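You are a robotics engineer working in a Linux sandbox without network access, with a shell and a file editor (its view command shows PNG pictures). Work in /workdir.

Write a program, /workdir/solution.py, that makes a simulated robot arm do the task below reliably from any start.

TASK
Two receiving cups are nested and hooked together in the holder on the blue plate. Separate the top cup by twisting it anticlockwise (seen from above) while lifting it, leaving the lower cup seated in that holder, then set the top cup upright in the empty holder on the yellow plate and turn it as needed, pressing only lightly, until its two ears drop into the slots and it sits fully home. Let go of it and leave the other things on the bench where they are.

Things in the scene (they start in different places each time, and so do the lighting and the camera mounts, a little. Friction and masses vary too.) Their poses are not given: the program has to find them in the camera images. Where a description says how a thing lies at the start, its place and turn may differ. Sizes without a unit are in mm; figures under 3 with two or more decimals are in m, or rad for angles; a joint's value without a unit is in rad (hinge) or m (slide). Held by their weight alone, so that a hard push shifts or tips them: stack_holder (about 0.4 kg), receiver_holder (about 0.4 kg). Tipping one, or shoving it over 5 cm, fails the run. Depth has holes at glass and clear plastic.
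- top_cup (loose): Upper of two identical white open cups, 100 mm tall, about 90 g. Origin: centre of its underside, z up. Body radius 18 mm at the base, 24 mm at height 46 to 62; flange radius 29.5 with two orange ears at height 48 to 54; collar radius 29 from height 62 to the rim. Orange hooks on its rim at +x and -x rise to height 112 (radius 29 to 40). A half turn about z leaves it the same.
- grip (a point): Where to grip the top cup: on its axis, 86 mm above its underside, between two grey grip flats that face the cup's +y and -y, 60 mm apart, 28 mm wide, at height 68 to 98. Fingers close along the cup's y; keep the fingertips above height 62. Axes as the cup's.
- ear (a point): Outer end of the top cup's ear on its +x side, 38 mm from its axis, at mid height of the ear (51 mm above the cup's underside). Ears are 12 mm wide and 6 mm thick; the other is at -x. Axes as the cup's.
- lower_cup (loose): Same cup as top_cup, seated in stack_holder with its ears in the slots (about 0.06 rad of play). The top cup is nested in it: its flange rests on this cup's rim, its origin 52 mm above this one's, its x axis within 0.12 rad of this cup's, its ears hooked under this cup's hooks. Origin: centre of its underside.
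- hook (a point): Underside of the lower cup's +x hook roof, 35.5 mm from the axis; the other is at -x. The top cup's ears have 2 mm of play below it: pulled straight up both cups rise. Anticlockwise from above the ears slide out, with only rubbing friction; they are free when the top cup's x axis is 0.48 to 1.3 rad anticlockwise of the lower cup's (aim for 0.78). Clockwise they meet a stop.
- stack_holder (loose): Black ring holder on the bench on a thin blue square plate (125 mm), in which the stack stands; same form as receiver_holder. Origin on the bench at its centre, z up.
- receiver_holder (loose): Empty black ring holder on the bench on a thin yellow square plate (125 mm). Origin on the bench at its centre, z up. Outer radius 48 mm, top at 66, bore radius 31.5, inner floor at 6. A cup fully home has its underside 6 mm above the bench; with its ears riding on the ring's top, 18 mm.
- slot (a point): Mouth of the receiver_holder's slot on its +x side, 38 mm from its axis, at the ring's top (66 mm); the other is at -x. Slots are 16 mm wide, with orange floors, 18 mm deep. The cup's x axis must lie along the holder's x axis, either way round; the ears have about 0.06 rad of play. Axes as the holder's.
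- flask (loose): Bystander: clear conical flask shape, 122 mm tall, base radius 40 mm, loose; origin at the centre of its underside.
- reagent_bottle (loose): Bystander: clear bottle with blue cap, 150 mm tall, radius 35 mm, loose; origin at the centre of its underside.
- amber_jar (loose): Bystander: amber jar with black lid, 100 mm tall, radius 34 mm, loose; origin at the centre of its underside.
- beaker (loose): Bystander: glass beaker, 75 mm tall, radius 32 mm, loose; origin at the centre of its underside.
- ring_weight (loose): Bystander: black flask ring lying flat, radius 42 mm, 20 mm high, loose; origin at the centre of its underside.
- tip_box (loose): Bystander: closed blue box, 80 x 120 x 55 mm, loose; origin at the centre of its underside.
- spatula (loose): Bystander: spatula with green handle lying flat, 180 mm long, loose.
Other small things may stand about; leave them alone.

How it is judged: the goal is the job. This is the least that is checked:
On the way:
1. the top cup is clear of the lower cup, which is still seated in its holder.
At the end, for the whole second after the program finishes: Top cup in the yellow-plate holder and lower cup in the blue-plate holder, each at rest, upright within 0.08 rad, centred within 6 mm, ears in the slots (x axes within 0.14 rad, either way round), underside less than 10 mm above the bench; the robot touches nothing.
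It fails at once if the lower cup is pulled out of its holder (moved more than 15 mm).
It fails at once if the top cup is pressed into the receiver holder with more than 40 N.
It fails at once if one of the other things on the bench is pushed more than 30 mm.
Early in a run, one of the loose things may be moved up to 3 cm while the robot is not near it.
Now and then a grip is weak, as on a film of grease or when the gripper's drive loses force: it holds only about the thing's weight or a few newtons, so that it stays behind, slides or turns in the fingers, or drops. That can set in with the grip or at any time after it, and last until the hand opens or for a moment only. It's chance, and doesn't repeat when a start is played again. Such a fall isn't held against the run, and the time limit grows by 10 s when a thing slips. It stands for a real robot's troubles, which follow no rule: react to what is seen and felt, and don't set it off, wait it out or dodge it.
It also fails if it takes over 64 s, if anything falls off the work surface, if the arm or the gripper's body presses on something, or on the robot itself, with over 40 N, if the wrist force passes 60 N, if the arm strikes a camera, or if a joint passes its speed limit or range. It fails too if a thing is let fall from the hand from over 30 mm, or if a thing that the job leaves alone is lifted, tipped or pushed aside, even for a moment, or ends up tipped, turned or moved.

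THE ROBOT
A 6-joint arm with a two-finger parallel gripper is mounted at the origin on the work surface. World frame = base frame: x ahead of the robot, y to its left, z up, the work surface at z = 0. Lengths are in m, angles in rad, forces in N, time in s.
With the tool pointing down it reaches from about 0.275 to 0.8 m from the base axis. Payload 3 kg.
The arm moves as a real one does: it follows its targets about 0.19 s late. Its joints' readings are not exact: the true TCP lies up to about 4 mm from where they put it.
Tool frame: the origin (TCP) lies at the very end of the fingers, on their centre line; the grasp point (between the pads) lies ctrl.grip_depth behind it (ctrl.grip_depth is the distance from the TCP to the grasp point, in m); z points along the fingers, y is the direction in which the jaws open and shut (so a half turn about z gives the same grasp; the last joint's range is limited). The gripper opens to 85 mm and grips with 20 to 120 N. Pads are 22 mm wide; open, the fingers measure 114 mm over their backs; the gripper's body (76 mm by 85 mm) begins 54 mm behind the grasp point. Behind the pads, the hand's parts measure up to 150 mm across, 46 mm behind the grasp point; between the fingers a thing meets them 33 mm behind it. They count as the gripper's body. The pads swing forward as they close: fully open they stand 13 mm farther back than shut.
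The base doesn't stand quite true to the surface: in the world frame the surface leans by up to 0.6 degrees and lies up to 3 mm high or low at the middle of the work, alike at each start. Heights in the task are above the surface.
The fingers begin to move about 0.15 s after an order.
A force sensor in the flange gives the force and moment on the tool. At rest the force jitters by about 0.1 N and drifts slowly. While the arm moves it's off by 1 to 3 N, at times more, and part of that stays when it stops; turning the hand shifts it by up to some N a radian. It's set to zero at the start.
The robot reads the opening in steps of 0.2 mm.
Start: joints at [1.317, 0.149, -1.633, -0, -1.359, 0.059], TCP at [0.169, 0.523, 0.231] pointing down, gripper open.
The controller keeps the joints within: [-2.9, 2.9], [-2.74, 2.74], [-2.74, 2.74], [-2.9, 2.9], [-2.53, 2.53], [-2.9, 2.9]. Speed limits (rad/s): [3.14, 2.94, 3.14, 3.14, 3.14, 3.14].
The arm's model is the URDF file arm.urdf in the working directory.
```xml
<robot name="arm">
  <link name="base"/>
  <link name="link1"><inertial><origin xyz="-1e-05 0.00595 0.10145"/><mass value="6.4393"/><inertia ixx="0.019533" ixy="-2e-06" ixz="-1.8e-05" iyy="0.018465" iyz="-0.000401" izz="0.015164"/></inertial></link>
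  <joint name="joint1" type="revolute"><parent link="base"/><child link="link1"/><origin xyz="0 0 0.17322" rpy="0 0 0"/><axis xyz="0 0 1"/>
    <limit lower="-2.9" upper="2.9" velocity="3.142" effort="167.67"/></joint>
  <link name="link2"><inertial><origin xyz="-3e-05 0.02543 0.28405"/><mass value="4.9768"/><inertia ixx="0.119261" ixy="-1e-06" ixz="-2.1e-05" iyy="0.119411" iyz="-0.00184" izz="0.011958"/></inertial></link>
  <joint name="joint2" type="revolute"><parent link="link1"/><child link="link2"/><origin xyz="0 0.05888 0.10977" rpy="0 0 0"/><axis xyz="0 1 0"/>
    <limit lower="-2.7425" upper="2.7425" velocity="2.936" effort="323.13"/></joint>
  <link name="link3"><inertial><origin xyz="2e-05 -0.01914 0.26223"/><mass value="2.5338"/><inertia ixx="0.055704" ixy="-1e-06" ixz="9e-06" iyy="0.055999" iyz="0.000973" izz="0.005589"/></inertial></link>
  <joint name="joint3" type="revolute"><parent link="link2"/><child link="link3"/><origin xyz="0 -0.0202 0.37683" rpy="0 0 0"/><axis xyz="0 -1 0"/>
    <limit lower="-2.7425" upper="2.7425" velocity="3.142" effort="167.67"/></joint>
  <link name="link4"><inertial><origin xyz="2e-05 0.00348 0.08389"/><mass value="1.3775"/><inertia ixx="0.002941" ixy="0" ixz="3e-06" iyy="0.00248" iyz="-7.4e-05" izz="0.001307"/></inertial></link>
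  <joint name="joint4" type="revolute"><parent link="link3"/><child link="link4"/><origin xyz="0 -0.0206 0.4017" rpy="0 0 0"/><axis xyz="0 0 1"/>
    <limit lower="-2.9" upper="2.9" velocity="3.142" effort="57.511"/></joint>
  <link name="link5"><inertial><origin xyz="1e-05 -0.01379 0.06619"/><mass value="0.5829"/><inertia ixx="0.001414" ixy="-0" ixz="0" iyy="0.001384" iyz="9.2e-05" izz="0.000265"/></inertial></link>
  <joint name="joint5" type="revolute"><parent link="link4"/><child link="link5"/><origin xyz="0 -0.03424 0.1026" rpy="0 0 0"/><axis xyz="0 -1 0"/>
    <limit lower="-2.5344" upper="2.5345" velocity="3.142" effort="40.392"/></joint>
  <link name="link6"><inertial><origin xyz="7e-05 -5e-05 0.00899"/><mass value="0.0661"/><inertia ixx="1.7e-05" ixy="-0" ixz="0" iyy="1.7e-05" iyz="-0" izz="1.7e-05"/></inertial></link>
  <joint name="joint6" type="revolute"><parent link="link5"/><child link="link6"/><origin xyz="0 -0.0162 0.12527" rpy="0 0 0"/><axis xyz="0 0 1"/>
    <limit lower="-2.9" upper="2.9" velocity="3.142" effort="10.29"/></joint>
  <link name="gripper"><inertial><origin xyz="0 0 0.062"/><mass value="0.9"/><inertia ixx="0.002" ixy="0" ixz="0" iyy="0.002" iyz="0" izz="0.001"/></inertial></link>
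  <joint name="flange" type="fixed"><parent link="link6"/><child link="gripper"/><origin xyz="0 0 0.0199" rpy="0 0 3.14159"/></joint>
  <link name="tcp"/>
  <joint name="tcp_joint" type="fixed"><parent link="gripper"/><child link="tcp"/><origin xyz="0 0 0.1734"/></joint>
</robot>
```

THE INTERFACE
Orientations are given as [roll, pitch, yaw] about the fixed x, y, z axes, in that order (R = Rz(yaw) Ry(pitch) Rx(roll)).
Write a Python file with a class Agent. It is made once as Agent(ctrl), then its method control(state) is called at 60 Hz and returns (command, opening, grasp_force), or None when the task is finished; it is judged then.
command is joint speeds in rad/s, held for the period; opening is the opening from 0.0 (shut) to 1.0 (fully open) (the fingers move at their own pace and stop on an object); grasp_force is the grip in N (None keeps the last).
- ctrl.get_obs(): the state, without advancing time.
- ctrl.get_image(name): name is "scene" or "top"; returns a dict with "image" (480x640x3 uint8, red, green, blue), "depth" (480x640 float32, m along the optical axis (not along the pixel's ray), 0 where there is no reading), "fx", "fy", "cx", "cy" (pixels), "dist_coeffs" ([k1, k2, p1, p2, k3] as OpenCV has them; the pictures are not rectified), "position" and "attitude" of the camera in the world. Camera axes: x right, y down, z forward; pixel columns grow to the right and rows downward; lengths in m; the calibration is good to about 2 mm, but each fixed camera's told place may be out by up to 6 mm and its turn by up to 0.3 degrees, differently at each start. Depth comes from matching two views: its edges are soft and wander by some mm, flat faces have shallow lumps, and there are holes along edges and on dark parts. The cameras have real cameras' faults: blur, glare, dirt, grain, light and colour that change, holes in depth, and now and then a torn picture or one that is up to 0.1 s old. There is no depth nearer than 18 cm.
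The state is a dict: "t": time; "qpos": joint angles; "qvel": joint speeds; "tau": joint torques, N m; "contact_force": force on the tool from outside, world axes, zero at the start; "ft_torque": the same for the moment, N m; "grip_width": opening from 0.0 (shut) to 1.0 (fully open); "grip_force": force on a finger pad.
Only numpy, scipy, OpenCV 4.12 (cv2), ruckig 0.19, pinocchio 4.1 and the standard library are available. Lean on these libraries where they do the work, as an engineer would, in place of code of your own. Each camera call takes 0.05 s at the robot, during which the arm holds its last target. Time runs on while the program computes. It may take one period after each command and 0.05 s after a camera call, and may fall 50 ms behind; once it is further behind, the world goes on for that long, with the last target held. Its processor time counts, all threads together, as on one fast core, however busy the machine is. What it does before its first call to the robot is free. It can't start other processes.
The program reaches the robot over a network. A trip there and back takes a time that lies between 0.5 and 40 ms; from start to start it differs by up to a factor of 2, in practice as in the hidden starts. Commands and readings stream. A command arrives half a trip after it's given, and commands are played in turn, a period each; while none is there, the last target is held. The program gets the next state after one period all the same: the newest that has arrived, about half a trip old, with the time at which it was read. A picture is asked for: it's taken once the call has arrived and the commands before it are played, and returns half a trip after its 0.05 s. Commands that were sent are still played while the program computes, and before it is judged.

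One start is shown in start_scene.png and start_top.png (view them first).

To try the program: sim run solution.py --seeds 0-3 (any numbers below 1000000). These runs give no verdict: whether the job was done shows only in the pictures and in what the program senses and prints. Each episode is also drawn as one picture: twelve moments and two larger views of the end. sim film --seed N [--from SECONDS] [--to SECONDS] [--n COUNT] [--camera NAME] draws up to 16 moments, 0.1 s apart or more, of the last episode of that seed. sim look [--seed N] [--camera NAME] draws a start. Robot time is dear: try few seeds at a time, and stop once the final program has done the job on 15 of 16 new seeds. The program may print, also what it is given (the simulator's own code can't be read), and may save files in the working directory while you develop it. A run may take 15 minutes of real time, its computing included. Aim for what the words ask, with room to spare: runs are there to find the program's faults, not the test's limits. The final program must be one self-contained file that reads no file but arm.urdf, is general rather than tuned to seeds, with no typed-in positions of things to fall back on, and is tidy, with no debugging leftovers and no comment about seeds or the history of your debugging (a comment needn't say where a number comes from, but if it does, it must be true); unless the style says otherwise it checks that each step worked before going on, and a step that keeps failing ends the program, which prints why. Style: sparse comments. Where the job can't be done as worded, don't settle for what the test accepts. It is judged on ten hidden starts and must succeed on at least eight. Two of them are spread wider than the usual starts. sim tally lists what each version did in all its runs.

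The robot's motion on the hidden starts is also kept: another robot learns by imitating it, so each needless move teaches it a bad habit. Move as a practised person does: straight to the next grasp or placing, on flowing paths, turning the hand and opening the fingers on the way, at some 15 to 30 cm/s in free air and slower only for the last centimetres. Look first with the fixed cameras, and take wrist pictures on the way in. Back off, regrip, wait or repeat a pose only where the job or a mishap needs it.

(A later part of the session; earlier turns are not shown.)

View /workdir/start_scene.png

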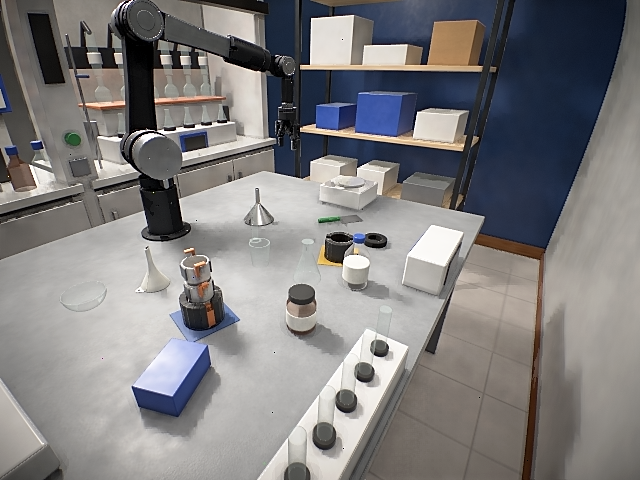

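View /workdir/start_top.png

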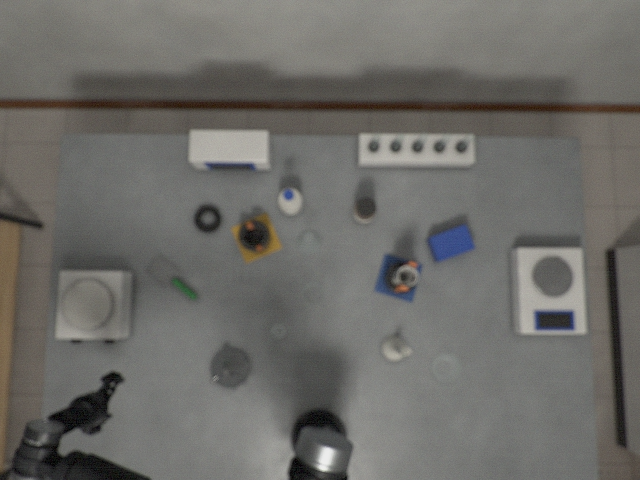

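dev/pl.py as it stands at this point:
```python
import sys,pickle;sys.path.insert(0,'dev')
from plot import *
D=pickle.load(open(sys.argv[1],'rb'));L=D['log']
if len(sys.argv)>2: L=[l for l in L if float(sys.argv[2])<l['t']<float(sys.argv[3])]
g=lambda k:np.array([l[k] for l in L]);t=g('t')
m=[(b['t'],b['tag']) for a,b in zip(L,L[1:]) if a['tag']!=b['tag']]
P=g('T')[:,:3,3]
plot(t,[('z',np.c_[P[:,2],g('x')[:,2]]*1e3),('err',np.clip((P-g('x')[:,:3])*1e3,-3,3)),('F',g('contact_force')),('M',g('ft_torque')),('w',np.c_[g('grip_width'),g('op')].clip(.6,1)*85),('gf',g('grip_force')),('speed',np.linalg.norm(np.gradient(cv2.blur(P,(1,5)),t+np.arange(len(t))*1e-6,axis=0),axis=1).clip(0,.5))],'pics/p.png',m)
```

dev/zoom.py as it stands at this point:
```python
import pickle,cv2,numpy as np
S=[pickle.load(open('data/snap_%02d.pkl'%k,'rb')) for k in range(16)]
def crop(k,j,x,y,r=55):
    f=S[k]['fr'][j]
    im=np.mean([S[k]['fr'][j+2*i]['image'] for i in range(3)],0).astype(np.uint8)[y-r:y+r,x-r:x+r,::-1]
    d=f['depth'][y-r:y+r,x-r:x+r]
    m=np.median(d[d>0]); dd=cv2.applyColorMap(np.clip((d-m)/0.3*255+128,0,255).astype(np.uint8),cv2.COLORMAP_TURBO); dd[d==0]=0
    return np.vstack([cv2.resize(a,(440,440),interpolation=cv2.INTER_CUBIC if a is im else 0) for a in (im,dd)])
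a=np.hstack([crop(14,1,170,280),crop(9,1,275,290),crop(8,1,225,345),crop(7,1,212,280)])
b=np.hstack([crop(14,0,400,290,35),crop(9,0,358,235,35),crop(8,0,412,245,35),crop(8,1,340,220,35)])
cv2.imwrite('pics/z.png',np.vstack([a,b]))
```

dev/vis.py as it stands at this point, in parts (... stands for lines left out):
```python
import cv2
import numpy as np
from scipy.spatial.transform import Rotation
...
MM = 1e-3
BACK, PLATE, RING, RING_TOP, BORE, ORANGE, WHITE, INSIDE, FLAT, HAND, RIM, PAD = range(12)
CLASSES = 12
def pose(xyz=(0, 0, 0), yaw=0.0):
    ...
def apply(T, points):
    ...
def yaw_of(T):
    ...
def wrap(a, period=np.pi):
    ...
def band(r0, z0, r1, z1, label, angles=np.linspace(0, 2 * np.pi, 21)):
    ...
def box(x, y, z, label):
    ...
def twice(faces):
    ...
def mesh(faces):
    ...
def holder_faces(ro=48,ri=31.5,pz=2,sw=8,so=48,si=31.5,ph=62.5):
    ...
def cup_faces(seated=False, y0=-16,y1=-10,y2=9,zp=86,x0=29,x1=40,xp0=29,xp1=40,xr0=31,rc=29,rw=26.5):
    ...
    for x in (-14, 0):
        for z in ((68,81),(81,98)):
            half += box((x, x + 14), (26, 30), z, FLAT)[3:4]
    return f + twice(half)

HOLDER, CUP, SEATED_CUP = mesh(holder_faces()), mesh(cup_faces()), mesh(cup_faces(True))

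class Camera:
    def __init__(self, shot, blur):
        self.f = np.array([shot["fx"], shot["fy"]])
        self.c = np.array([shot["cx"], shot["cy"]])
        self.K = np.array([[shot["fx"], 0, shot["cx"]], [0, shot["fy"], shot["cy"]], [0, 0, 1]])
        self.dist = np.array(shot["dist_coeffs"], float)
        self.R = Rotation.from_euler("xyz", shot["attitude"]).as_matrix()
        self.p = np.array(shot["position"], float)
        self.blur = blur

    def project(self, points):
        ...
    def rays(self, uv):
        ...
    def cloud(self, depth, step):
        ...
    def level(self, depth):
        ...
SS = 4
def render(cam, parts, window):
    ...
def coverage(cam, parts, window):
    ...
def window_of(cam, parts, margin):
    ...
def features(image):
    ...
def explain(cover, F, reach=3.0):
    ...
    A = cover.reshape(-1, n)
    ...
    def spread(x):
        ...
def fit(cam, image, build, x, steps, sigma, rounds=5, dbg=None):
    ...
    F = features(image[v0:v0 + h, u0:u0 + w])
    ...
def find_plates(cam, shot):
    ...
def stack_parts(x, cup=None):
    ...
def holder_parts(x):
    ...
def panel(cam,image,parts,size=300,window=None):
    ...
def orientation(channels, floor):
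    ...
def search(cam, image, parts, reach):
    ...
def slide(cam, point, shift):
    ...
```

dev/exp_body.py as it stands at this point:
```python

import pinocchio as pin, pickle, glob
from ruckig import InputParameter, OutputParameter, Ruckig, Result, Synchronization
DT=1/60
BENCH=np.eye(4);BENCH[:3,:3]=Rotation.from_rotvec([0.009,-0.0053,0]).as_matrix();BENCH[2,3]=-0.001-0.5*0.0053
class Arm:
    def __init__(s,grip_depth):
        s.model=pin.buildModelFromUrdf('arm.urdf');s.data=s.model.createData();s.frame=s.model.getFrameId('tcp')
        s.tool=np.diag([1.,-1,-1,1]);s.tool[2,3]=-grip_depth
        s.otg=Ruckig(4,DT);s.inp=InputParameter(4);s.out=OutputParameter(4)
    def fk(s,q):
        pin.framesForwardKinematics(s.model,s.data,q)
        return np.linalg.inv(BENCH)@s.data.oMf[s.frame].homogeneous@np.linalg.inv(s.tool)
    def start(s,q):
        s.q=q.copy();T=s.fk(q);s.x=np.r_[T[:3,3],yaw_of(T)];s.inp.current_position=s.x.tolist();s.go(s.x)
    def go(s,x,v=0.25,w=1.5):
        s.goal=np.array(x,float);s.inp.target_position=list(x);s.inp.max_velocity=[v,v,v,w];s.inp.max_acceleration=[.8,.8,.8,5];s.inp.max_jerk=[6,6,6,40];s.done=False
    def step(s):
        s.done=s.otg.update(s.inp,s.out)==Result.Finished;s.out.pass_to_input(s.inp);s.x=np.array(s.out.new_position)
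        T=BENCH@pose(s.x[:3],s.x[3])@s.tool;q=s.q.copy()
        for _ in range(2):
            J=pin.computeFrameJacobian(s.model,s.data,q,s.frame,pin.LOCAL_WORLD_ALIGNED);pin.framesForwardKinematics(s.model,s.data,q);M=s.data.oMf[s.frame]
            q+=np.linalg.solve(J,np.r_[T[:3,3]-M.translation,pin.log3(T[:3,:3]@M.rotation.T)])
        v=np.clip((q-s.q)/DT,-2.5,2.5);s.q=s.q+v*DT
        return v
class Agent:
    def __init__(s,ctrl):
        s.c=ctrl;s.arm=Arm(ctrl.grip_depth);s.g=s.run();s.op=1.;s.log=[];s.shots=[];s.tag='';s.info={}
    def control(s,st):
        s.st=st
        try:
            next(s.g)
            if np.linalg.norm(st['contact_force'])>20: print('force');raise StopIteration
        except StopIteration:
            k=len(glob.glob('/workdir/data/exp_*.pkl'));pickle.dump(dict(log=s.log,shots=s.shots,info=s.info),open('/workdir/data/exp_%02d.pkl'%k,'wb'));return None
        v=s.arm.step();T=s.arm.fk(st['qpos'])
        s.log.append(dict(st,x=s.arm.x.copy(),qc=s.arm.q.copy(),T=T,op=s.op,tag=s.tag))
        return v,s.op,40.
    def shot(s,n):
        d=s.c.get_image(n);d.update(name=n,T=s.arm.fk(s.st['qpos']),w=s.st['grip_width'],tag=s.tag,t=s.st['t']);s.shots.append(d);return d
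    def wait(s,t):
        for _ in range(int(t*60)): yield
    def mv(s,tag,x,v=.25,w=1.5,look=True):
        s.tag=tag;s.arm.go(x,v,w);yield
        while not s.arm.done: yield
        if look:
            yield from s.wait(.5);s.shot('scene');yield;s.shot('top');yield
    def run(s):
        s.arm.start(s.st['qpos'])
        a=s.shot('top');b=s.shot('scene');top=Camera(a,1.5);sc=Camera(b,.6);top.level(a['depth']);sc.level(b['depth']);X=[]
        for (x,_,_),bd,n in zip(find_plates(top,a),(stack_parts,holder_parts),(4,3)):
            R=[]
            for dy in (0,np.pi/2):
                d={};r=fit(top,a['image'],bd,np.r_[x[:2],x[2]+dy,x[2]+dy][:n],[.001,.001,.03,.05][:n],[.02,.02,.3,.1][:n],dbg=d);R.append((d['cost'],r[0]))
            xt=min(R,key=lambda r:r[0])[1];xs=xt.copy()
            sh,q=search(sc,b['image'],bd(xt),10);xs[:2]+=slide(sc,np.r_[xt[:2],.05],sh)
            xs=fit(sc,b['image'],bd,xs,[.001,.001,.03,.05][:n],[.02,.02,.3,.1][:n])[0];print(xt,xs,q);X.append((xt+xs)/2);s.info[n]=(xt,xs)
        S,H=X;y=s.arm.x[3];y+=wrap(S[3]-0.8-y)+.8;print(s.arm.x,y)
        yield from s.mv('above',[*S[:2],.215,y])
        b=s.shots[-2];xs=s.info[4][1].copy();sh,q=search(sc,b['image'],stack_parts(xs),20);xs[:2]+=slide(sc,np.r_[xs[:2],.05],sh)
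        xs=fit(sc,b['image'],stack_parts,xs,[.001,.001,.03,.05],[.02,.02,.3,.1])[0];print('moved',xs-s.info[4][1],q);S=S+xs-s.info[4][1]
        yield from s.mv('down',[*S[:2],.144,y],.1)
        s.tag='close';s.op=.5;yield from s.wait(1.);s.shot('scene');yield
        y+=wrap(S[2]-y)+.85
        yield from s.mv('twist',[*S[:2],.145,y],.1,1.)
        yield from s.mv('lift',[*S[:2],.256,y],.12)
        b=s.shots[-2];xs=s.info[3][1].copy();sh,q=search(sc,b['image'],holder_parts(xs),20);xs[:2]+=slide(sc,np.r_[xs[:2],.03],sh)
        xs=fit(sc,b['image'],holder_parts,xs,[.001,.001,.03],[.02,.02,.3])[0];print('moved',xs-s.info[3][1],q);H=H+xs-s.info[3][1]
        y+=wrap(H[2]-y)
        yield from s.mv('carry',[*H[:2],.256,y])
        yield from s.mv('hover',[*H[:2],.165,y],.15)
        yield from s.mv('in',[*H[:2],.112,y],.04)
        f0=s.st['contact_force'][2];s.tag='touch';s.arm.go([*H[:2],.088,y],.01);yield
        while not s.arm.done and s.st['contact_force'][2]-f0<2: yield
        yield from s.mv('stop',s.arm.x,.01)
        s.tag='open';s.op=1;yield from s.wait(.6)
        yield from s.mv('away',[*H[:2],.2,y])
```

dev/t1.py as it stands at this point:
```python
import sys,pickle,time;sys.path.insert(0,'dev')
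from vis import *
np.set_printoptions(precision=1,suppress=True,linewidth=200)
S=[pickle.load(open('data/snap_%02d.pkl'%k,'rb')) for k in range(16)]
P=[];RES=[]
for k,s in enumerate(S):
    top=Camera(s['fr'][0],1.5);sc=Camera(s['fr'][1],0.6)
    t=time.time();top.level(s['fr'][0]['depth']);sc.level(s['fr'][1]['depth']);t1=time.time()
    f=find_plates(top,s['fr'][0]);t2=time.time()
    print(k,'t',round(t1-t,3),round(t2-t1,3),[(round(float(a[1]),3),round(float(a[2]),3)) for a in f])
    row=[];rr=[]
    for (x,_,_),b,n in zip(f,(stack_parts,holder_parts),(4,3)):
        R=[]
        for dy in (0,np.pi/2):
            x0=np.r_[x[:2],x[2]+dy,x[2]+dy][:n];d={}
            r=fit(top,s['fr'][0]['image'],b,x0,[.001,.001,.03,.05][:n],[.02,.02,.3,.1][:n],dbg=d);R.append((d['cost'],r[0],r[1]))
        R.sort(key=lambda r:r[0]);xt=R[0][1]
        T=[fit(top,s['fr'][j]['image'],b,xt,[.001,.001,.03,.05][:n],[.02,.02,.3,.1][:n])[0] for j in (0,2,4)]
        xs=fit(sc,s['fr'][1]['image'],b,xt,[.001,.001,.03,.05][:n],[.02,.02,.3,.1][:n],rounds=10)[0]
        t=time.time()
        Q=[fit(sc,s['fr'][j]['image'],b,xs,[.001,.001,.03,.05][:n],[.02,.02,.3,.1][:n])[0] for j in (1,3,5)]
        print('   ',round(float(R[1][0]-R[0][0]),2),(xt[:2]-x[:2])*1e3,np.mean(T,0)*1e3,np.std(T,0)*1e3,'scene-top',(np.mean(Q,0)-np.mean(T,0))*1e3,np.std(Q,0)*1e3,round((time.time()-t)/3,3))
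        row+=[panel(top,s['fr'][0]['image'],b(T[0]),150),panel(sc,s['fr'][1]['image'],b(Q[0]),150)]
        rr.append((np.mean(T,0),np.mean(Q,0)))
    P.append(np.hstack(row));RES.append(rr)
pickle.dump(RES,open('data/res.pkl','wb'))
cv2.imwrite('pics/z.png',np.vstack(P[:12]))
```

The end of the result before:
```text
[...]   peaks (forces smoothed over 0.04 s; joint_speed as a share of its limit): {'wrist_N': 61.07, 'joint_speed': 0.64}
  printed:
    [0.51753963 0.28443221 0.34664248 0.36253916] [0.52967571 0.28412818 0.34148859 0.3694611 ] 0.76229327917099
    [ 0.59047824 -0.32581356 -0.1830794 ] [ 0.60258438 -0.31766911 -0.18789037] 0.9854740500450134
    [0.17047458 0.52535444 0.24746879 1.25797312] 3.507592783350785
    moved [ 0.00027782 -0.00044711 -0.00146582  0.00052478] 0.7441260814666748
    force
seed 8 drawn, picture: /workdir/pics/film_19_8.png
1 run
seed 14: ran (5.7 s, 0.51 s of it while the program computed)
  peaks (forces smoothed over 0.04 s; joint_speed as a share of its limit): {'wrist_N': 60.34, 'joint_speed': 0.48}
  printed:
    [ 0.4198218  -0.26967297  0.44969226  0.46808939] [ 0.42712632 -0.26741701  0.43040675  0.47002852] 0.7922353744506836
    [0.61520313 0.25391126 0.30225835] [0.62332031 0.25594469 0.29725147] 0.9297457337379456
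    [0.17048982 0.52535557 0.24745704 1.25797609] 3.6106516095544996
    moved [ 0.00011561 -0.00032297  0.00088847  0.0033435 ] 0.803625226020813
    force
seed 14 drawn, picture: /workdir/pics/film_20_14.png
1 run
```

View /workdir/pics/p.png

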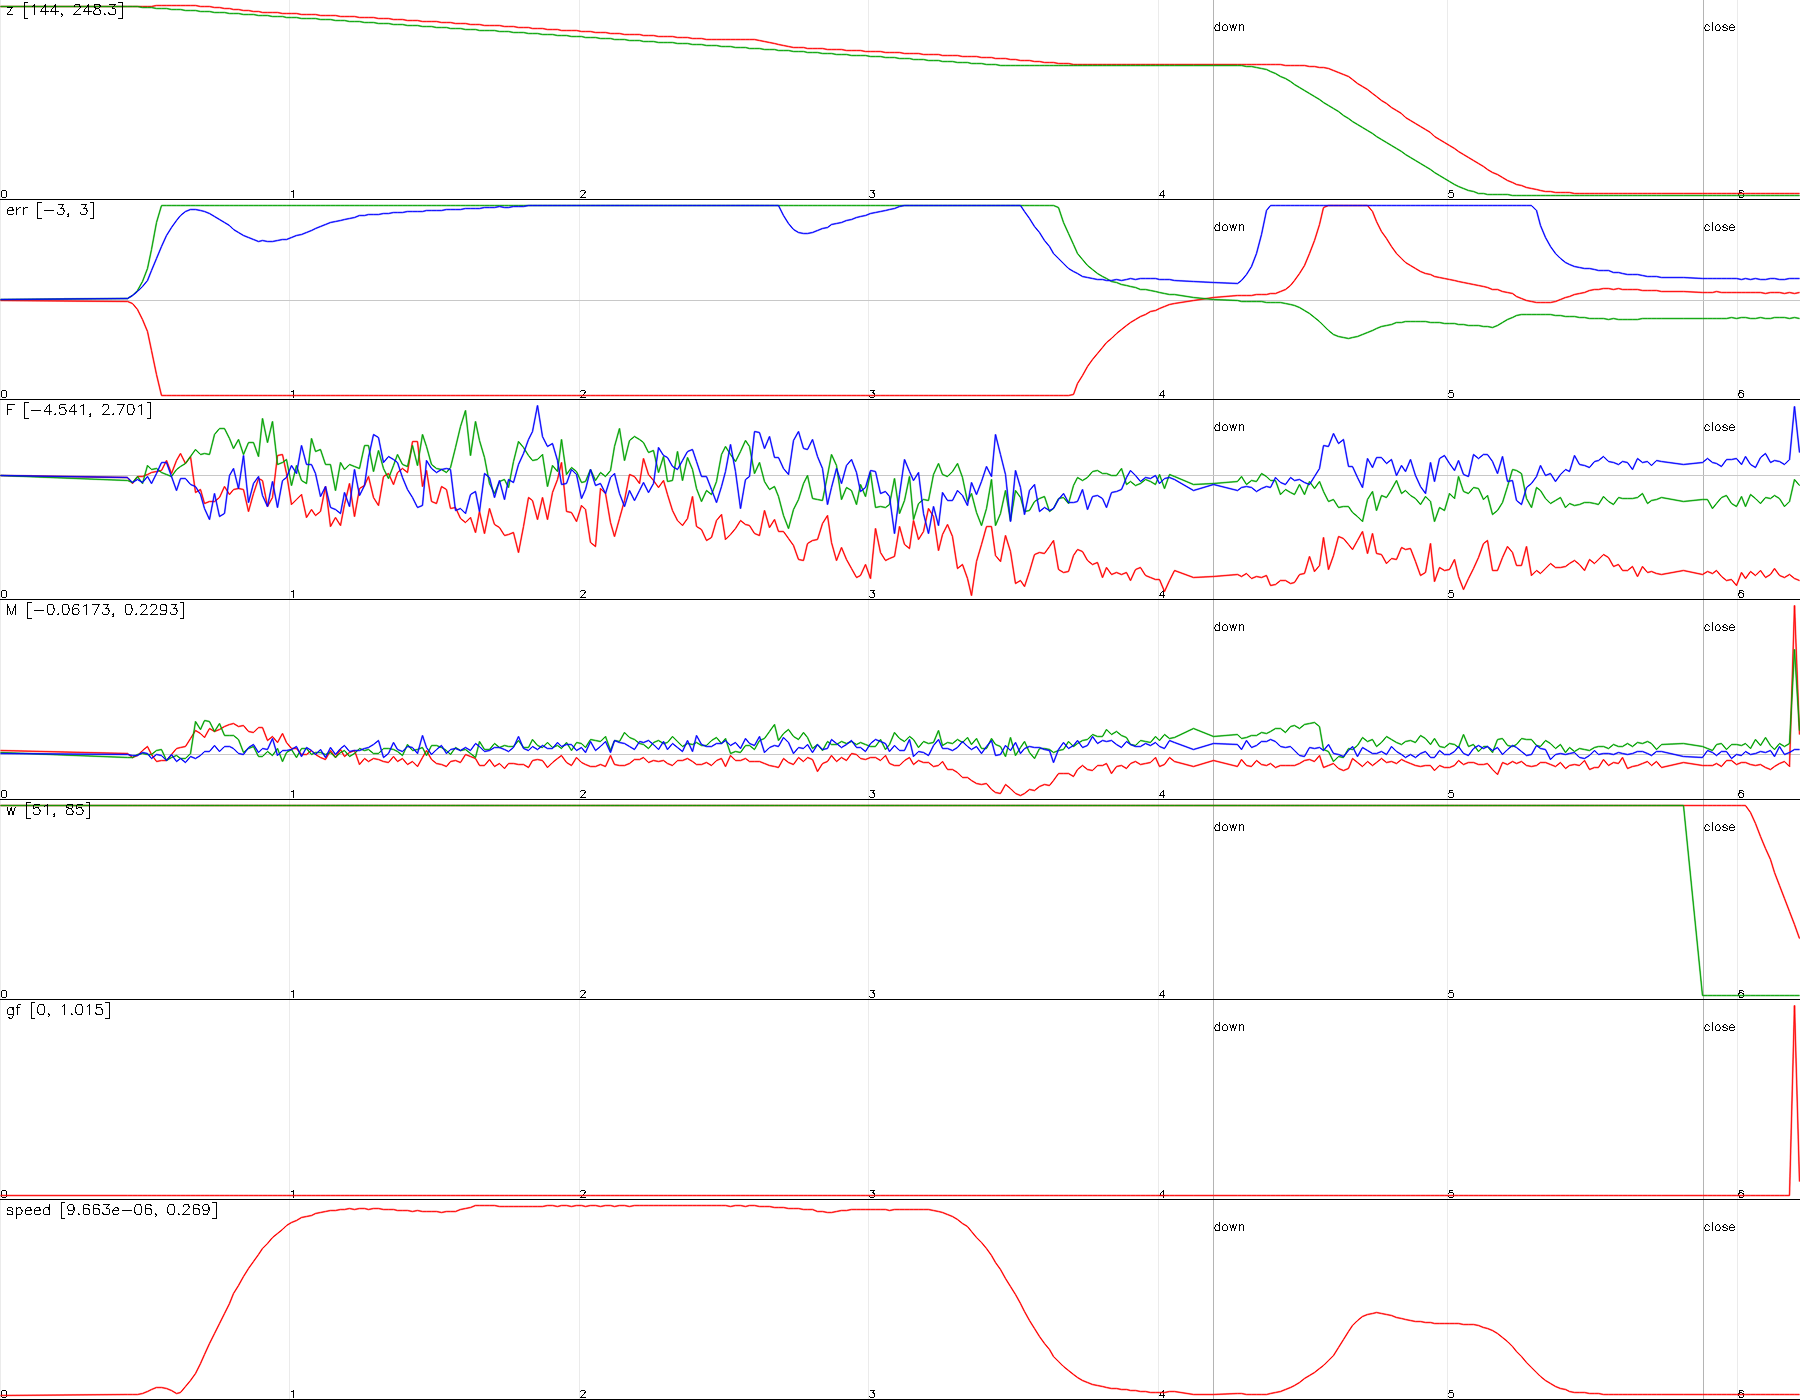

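```bash
cd /workdir; cat > dev/sh.py <<'E'
import sys,pickle;sys.path.insert(0,'dev')
from vis import *
rows=[]
for fn in sys.argv[1:]:
    D=pickle.load(open(fn,'rb'));sc=Camera(D['shots'][1],.6);sc.level(D['shots'][1]['depth']);tp=Camera(D['shots'][0],.6);tp.level(D['shots'][0]['depth'])
    for s in D['shots']:
        cam=sc if s['name']=='scene' else tp
        if s['name']=='top' and s['tag']!='': continue
        u,v=cam.project(s['T'][:3,3]+(0,0,.03));r=65 if s['name']=='scene' else 90
        im=cv2.getRectSubPix(s['image'],(2*r,2*r),(u,v));k=440/(2*r);im=cv2.resize((255*(im/255.)**.7).astype(np.uint8)[...,::-1],(440,440),interpolation=cv2.INTER_CUBIC)
        for a,b in (((0,0,-.1),(0,0,.3)),((0,-.0425,0),(0,.0425,0))):
            p=(cam.project(apply(s['T'],np.array([a,b])))-(u,v)+r)*k;cv2.line(im,tuple(p[0].astype(int)),tuple(p[1].astype(int)),(0,255,0))
        cv2.putText(im,s['tag'],(5,15),0,.6,(0,0,255));rows.append(im)
    l=D['log'][-1];print(l['T'][:3,3],l['contact_force'],l['tag'])
while len(rows)%4: rows.append(rows[0]*0)
cv2.imwrite('pics/z.png',np.vstack([np.hstack(rows[i:i+4]) for i in range(0,len(rows),4)]))
E
python3 dev/sh.py data/exp_0[012].pkl
```

View /workdir/pics/z.png

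```text
[ 0.42405241 -0.1446292   0.14468176] [-4.00233462 -0.36127494  0.88577611] close
[0.52446106 0.28425831 0.1630078 ] [10.23222649  4.91560298  4.72744399] down
[ 0.42422391 -0.26952228  0.17480464] [ 2.05165822  2.50573753 13.13843868] down
```

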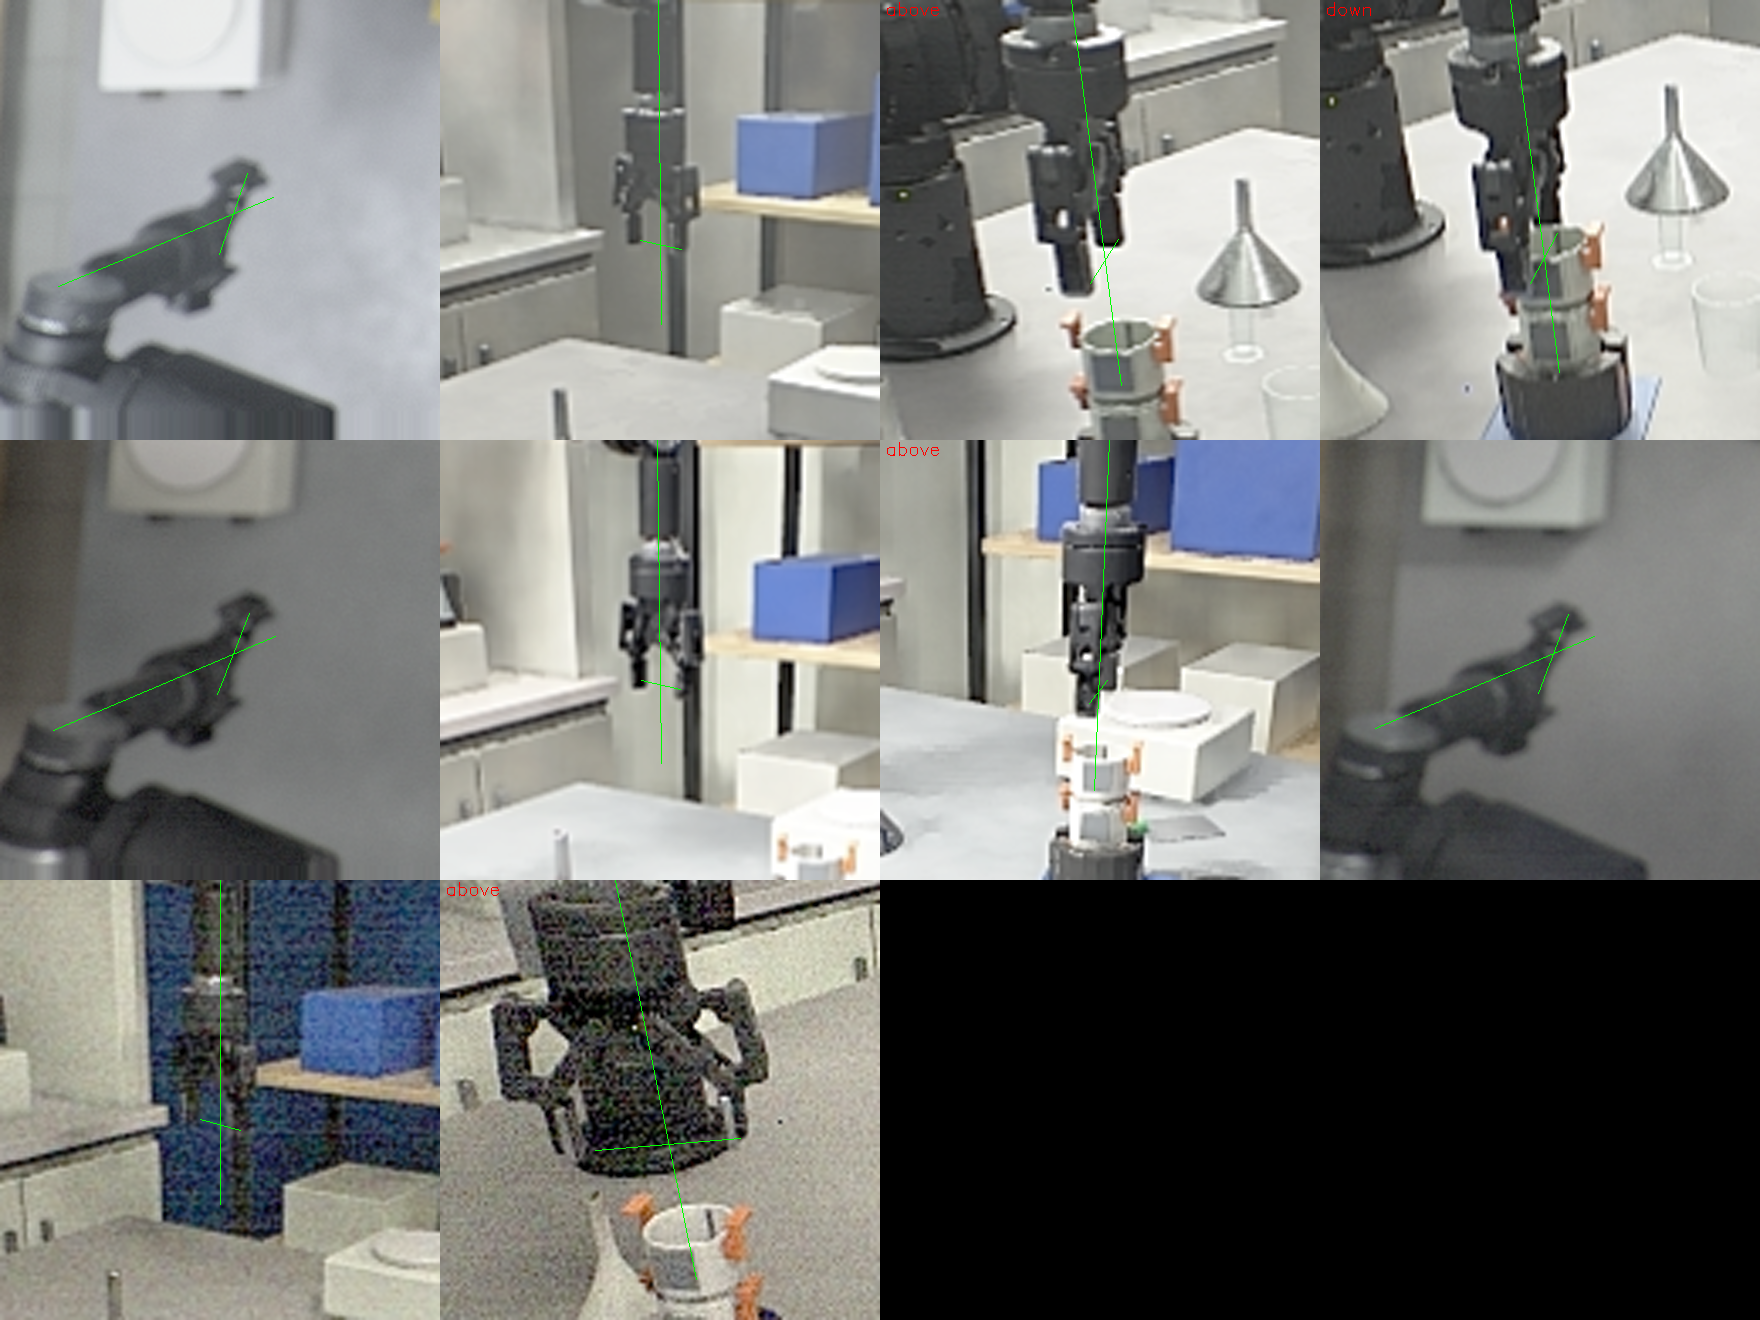

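```bash
cd /workdir; python3 - <<'E'
s=open('dev/vis.py').read()
s=s.replace("""        self.blur = blur
""","""        self.R, self.p = BENCH[:3, :3].T @ self.R, apply(np.linalg.inv(BENCH), self.p)
        self.blur = blur
""")
s=s.replace("class Camera:","BENCH=np.eye(4);BENCH[:3,:3]=Rotation.from_rotvec([0.009,-0.0053,0]).as_matrix();BENCH[2,3]=-0.001-0.5*0.0053\nclass Camera:")
open('dev/vis.py','w').write(s)
s=open('dev/t1.py').read()
s=s.replace("""        xs=fit(sc,s['fr'][1]['image'],b,xt,""","""        xs=xt.copy();sh,q=search(sc,s['fr'][1]['image'],b(xt),20);xs[:2]+=slide(sc,np.r_[xt[:2],.05],sh)
        xs=fit(sc,s['fr'][1]['image'],b,xs,""").replace("round((time.time()-t)/3,3)","round(q,2)")
s+="""
d=np.array([[q[:3]-t[:3] for t,q in r] for r in RES])*1e3
print(d.mean(0),d.std(0),(d[:,0]-d[:,1]).std(0))
"""
open('dev/t1.py','w').write(s)
s=open('dev/exp_body.py').read()
s=s.replace("yield from s.mv('down',[*S[:2],.144,y],.1)","yield from s.mv('down',[*S[:2],.144,y],.05)").replace("s.op=.5;yield from s.wait(1.);","\n        for o in np.linspace(.9,.62,40): s.op=o;yield\n        yield from s.wait(.5);")
s=s.replace("s.tag='close';\n","s.tag='close'\n").replace(">20: print",">30: print").replace("y+=wrap(S[3]-0.8-y)+.8","y=wrap(S[3])")
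open('dev/exp_body.py','w').write(s)
E
export OMP_NUM_THREADS=1 OPENBLAS_NUM_THREADS=1; python3 dev/t1.py | grep -v ' t '; cat dev/vis.py dev/exp_body.py > dev/exp.py; sim run dev/exp.py --seeds 1-1; python3 dev/pl.py data/exp_03.pkl 4 30;python3 dev/sh.py data/exp_03.pkl
```

View /workdir/pics/p.png

View /workdir/pics/z.png

```text
    0.08 [-0.3 -3.1] [ 441.5  143.2 -580.9 -448.9] [0.  0.  1.1 0.3] scene-top [ -1.9  -8.6 -16.   21.6] [0.2 0.3 0.4 2. ] 0.68
    0.03 [-4.7  2.1] [553.7 -90.4 315. ] [0.  0.  0.3] scene-top [-3.4 -6.2 -9.5] [0.  0.1 0.7] 0.9
    0.14 [0.3 2.4] [ 427.1 -131.9  538.1  554.7] [0.  0.  0.4 1.6] scene-top [  4.1  -6.6 -19.7 -14. ] [0.  0.  0.9 0.2] 0.73
    0.14 [ 1.  -6.5] [ 422.   334.9 -126.8] [0.  0.  0.2] scene-top [  4.1  -5.7 -31.1] [0.  0.  0.5] 0.99
    0.06 [-5.  -4.5] [ 583.2  159.4 -494.4 -362.4] [0.  0.1 3.4 5.3] scene-top [ -6.5  -1.  -11.3  21.3] [0.  0.  1.3 0.6] 0.71
    0.03 [-3.9  3.1] [ 560.8 -113.5 -625.3] [0.1 0.1 2.5] scene-top [-5.5 -1.6 -4.8] [0.  0.  0.1] 0.97
    0.13 [-0.2  3.5] [ 429.7 -118.6   97.9  163.7] [0.  0.  0.5 0.7] scene-top [ -1.1   0.4 -20.2 -35.7] [0.  0.  0.1 0.4] 0.85
    0.04 [-2.2 -3.5] [ 493.6  155.  -476.2] [0.  0.  0.8] scene-top [-1.8 -1.  -2. ] [0.  0.  0.3] 0.91
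    0.18 [-2.  -3.3] [ 583.8  281.4 -513.2 -345.8] [0.  0.  1.9 1.5] scene-top [-6.   1.1 19.8 -5.4] [0.  0.  2.  2.9] 0.71
    0.09 [-1.9  4.5] [ 505.8 -246.8 -460.7] [0.  0.  0.3] scene-top [-2.1 -2.8  0.5] [0.  0.  0.4] 1.01
    0.12 [1.4 3. ] [ 443.4 -104.2 -258.8 -207.2] [0.  0.  0.1 0.7] scene-top [ 5.9 -5.2 -2.3 41.3] [0.1 0.  1.8 7.7] 0.79
    0.09 [-1.3 -6. ] [ 617.6  275.6 -641.1] [0.  0.  0.1] scene-top [  1.2  -5.9 -31.2] [0.1 0.  2. ] 0.82
    0.07 [-0.  -3.7] [ 597.8  307.7 -138.8  -89. ] [0.1 0.1 2.1 1.6] scene-top [ 1.9 -8.2  4.  -0.8] [ 0.1  0.3  4.8 10.1] 0.54
    0.04 [-0.8  4. ] [ 515.9 -103.5 -232.8] [0.1 0.1 0.7] scene-top [  2.5  -4.3 -16.5] [0.  0.  1.6] 0.99
    0.11 [-2.5  5.3] [ 472.2 -209.7 -326.3 -204.5] [0.  0.  0.3 1.4] scene-top [  7.2  -0.5 -20.5  26.4] [0.  0.  0.2 0.1] 0.76
    0.04 [-3.4 -5.4] [608.9 209.9 452.1] [0.  0.  0.8] scene-top [ 8.3 -1.5  5.3] [0.  0.  0.7] 0.75
    0.21 [ 2.2 -2.5] [525.3 297.  346.  374.4] [0.  0.  0.9 2.2] scene-top [ 6.9 -8.5 -6.4 -7.8] [0.2 0.2 1.3 1.6] 0.74
    0.14 [-2.7  8.1] [ 598.1 -311.8 -181.8] [0.1 0.  0.3] scene-top [ 7.3 -1.4 -6.8] [0.  0.1 0.5] 1.01
    0.06 [-5.5  4.5] [ 618.9 -117.7  333.1  389.1] [0.1 0.  4.1 3.7] scene-top [-10.9  -3.    7.2 -36.3] [0.  0.  0.4 0.7] 0.8
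    0.02 [-2.6 -5.6] [505.1 239.6 582.8] [0.1 0.1 2.8] scene-top [-12.2  -1.6  33.3] [0. 0. 1.] 0.87
    0.14 [-2.  -3.5] [ 565.6  229.9 -419.6 -362.7] [0.  0.  0.8 1.2] scene-top [  0.9   3.9 -16.2   8.5] [0.  0.  0.5 0.2] 0.7
    0.07 [-0.9  4.9] [ 513.  -294.6  475.4] [0.  0.  0.3] scene-top [ 2.3  6.4 -7.1] [0.  0.  0.6] 0.93
    0.13 [-0.3 -2.1] [ 366.7  288.5 -562.3 -446. ] [0.1 0.1 1.2 3.1] scene-top [  2.2  -7.2  -5.7 -21.2] [0.1 0.1 0.2 1.7] 0.82
    0.06 [0.2 4.4] [ 435.9 -201.6 -521.8] [0.3 0.1 2.9] scene-top [ 2.5 -7.1  2.1] [0.  0.  0.2] 0.93
    0.08 [-0.7  2.7] [ 441.3 -119.4 -377.5 -323.4] [0.  0.  0.1 2.3] scene-top [  0.3   1.2 -18.4  27.8] [0.  0.  0.2 2. ] 0.84
    0.09 [-0.5 -4.6] [ 492.3  318.9 -542.6] [0.  0.  0.6] scene-top [ -1.    0.4 -15.4] [0.  0.1 0.2] 0.99
    0.06 [-0.4  2.9] [ 486.7 -119.5 -288.2 -218. ] [0.1 0.1 3.5 7. ] scene-top [ -1.   -4.8 -10.6  22. ] [0.  0.  0.2 0.8] 0.84
    0.02 [-2.5 -3.9] [ 580.   223.8 -694.1] [0.1 0.1 0.4] scene-top [-2.3 -5.1 -6.4] [0.  0.  0.8] 0.83
    0.1 [-2.4  5.1] [ 427.4 -255.   441.4  473.6] [0.1 0.  1.2 1.4] scene-top [  2.5  -8.  -12.1  -0.7] [0.  0.  1.8 2.9] 0.8
    0.08 [-4.8 -5.6] [622.5 266.6 304.9] [0.  0.  0.5] scene-top [ 3.6 -6.1 -5.8] [0.1 0.1 1.5] 0.98
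    0.12 [-4.2 -5.3] [ 512.1  320.7 -540.7 -497.1] [0.  0.  1.3 1.1] scene-top [ -1.1  -7.5 -22.5  40.1] [0.  0.  0.5 0.9] 0.8
    0.05 [-5.9  3. ] [ 627.4 -134.7 -214.6] [0.  0.  0.6] scene-top [ -4.9  -5.3 -14. ] [0.  0.  0.7] 0.9
[[ 0.2 -3.9 -9.4]
 [-0.1 -3.1 -6.8]] [[ 4.8  4.1 11.4]
 [ 5.   3.3 14.4]] [ 2.   2.5 15.2]
seed 1: ran (24.44 s, 0.38 s of it while the program computed)
  peaks (forces smoothed over 0.04 s; joint_speed as a share of its limit): {'wrist_N': 21.86, 'joint_speed': 0.42}
  printed:
    [ 0.42727871 -0.13256037  0.53604786  0.56897564] [ 0.43107094 -0.13835593  0.5216089   0.53890162] 0.7286837697029114
    [ 0.42198094  0.3355086  -0.1252046 ] [ 0.42611184  0.32914966 -0.15580627] 0.987396776676178
    [0.17048369 0.52535926 0.24747822 1.25799249] 0.5539386318274993
    moved [ 0.00014796 -0.00014592 -0.00155267  0.00101812] 0.7883765697479248
    moved [ 0.02273803 -0.00906697 -0.00193721] 0.9671506881713867
seed 1 drawn, picture: /workdir/pics/film_21_1.png
1 run
[0.44700287 0.32319544 0.20015277] [-6.66133714  1.81567461  0.38155594] away
```

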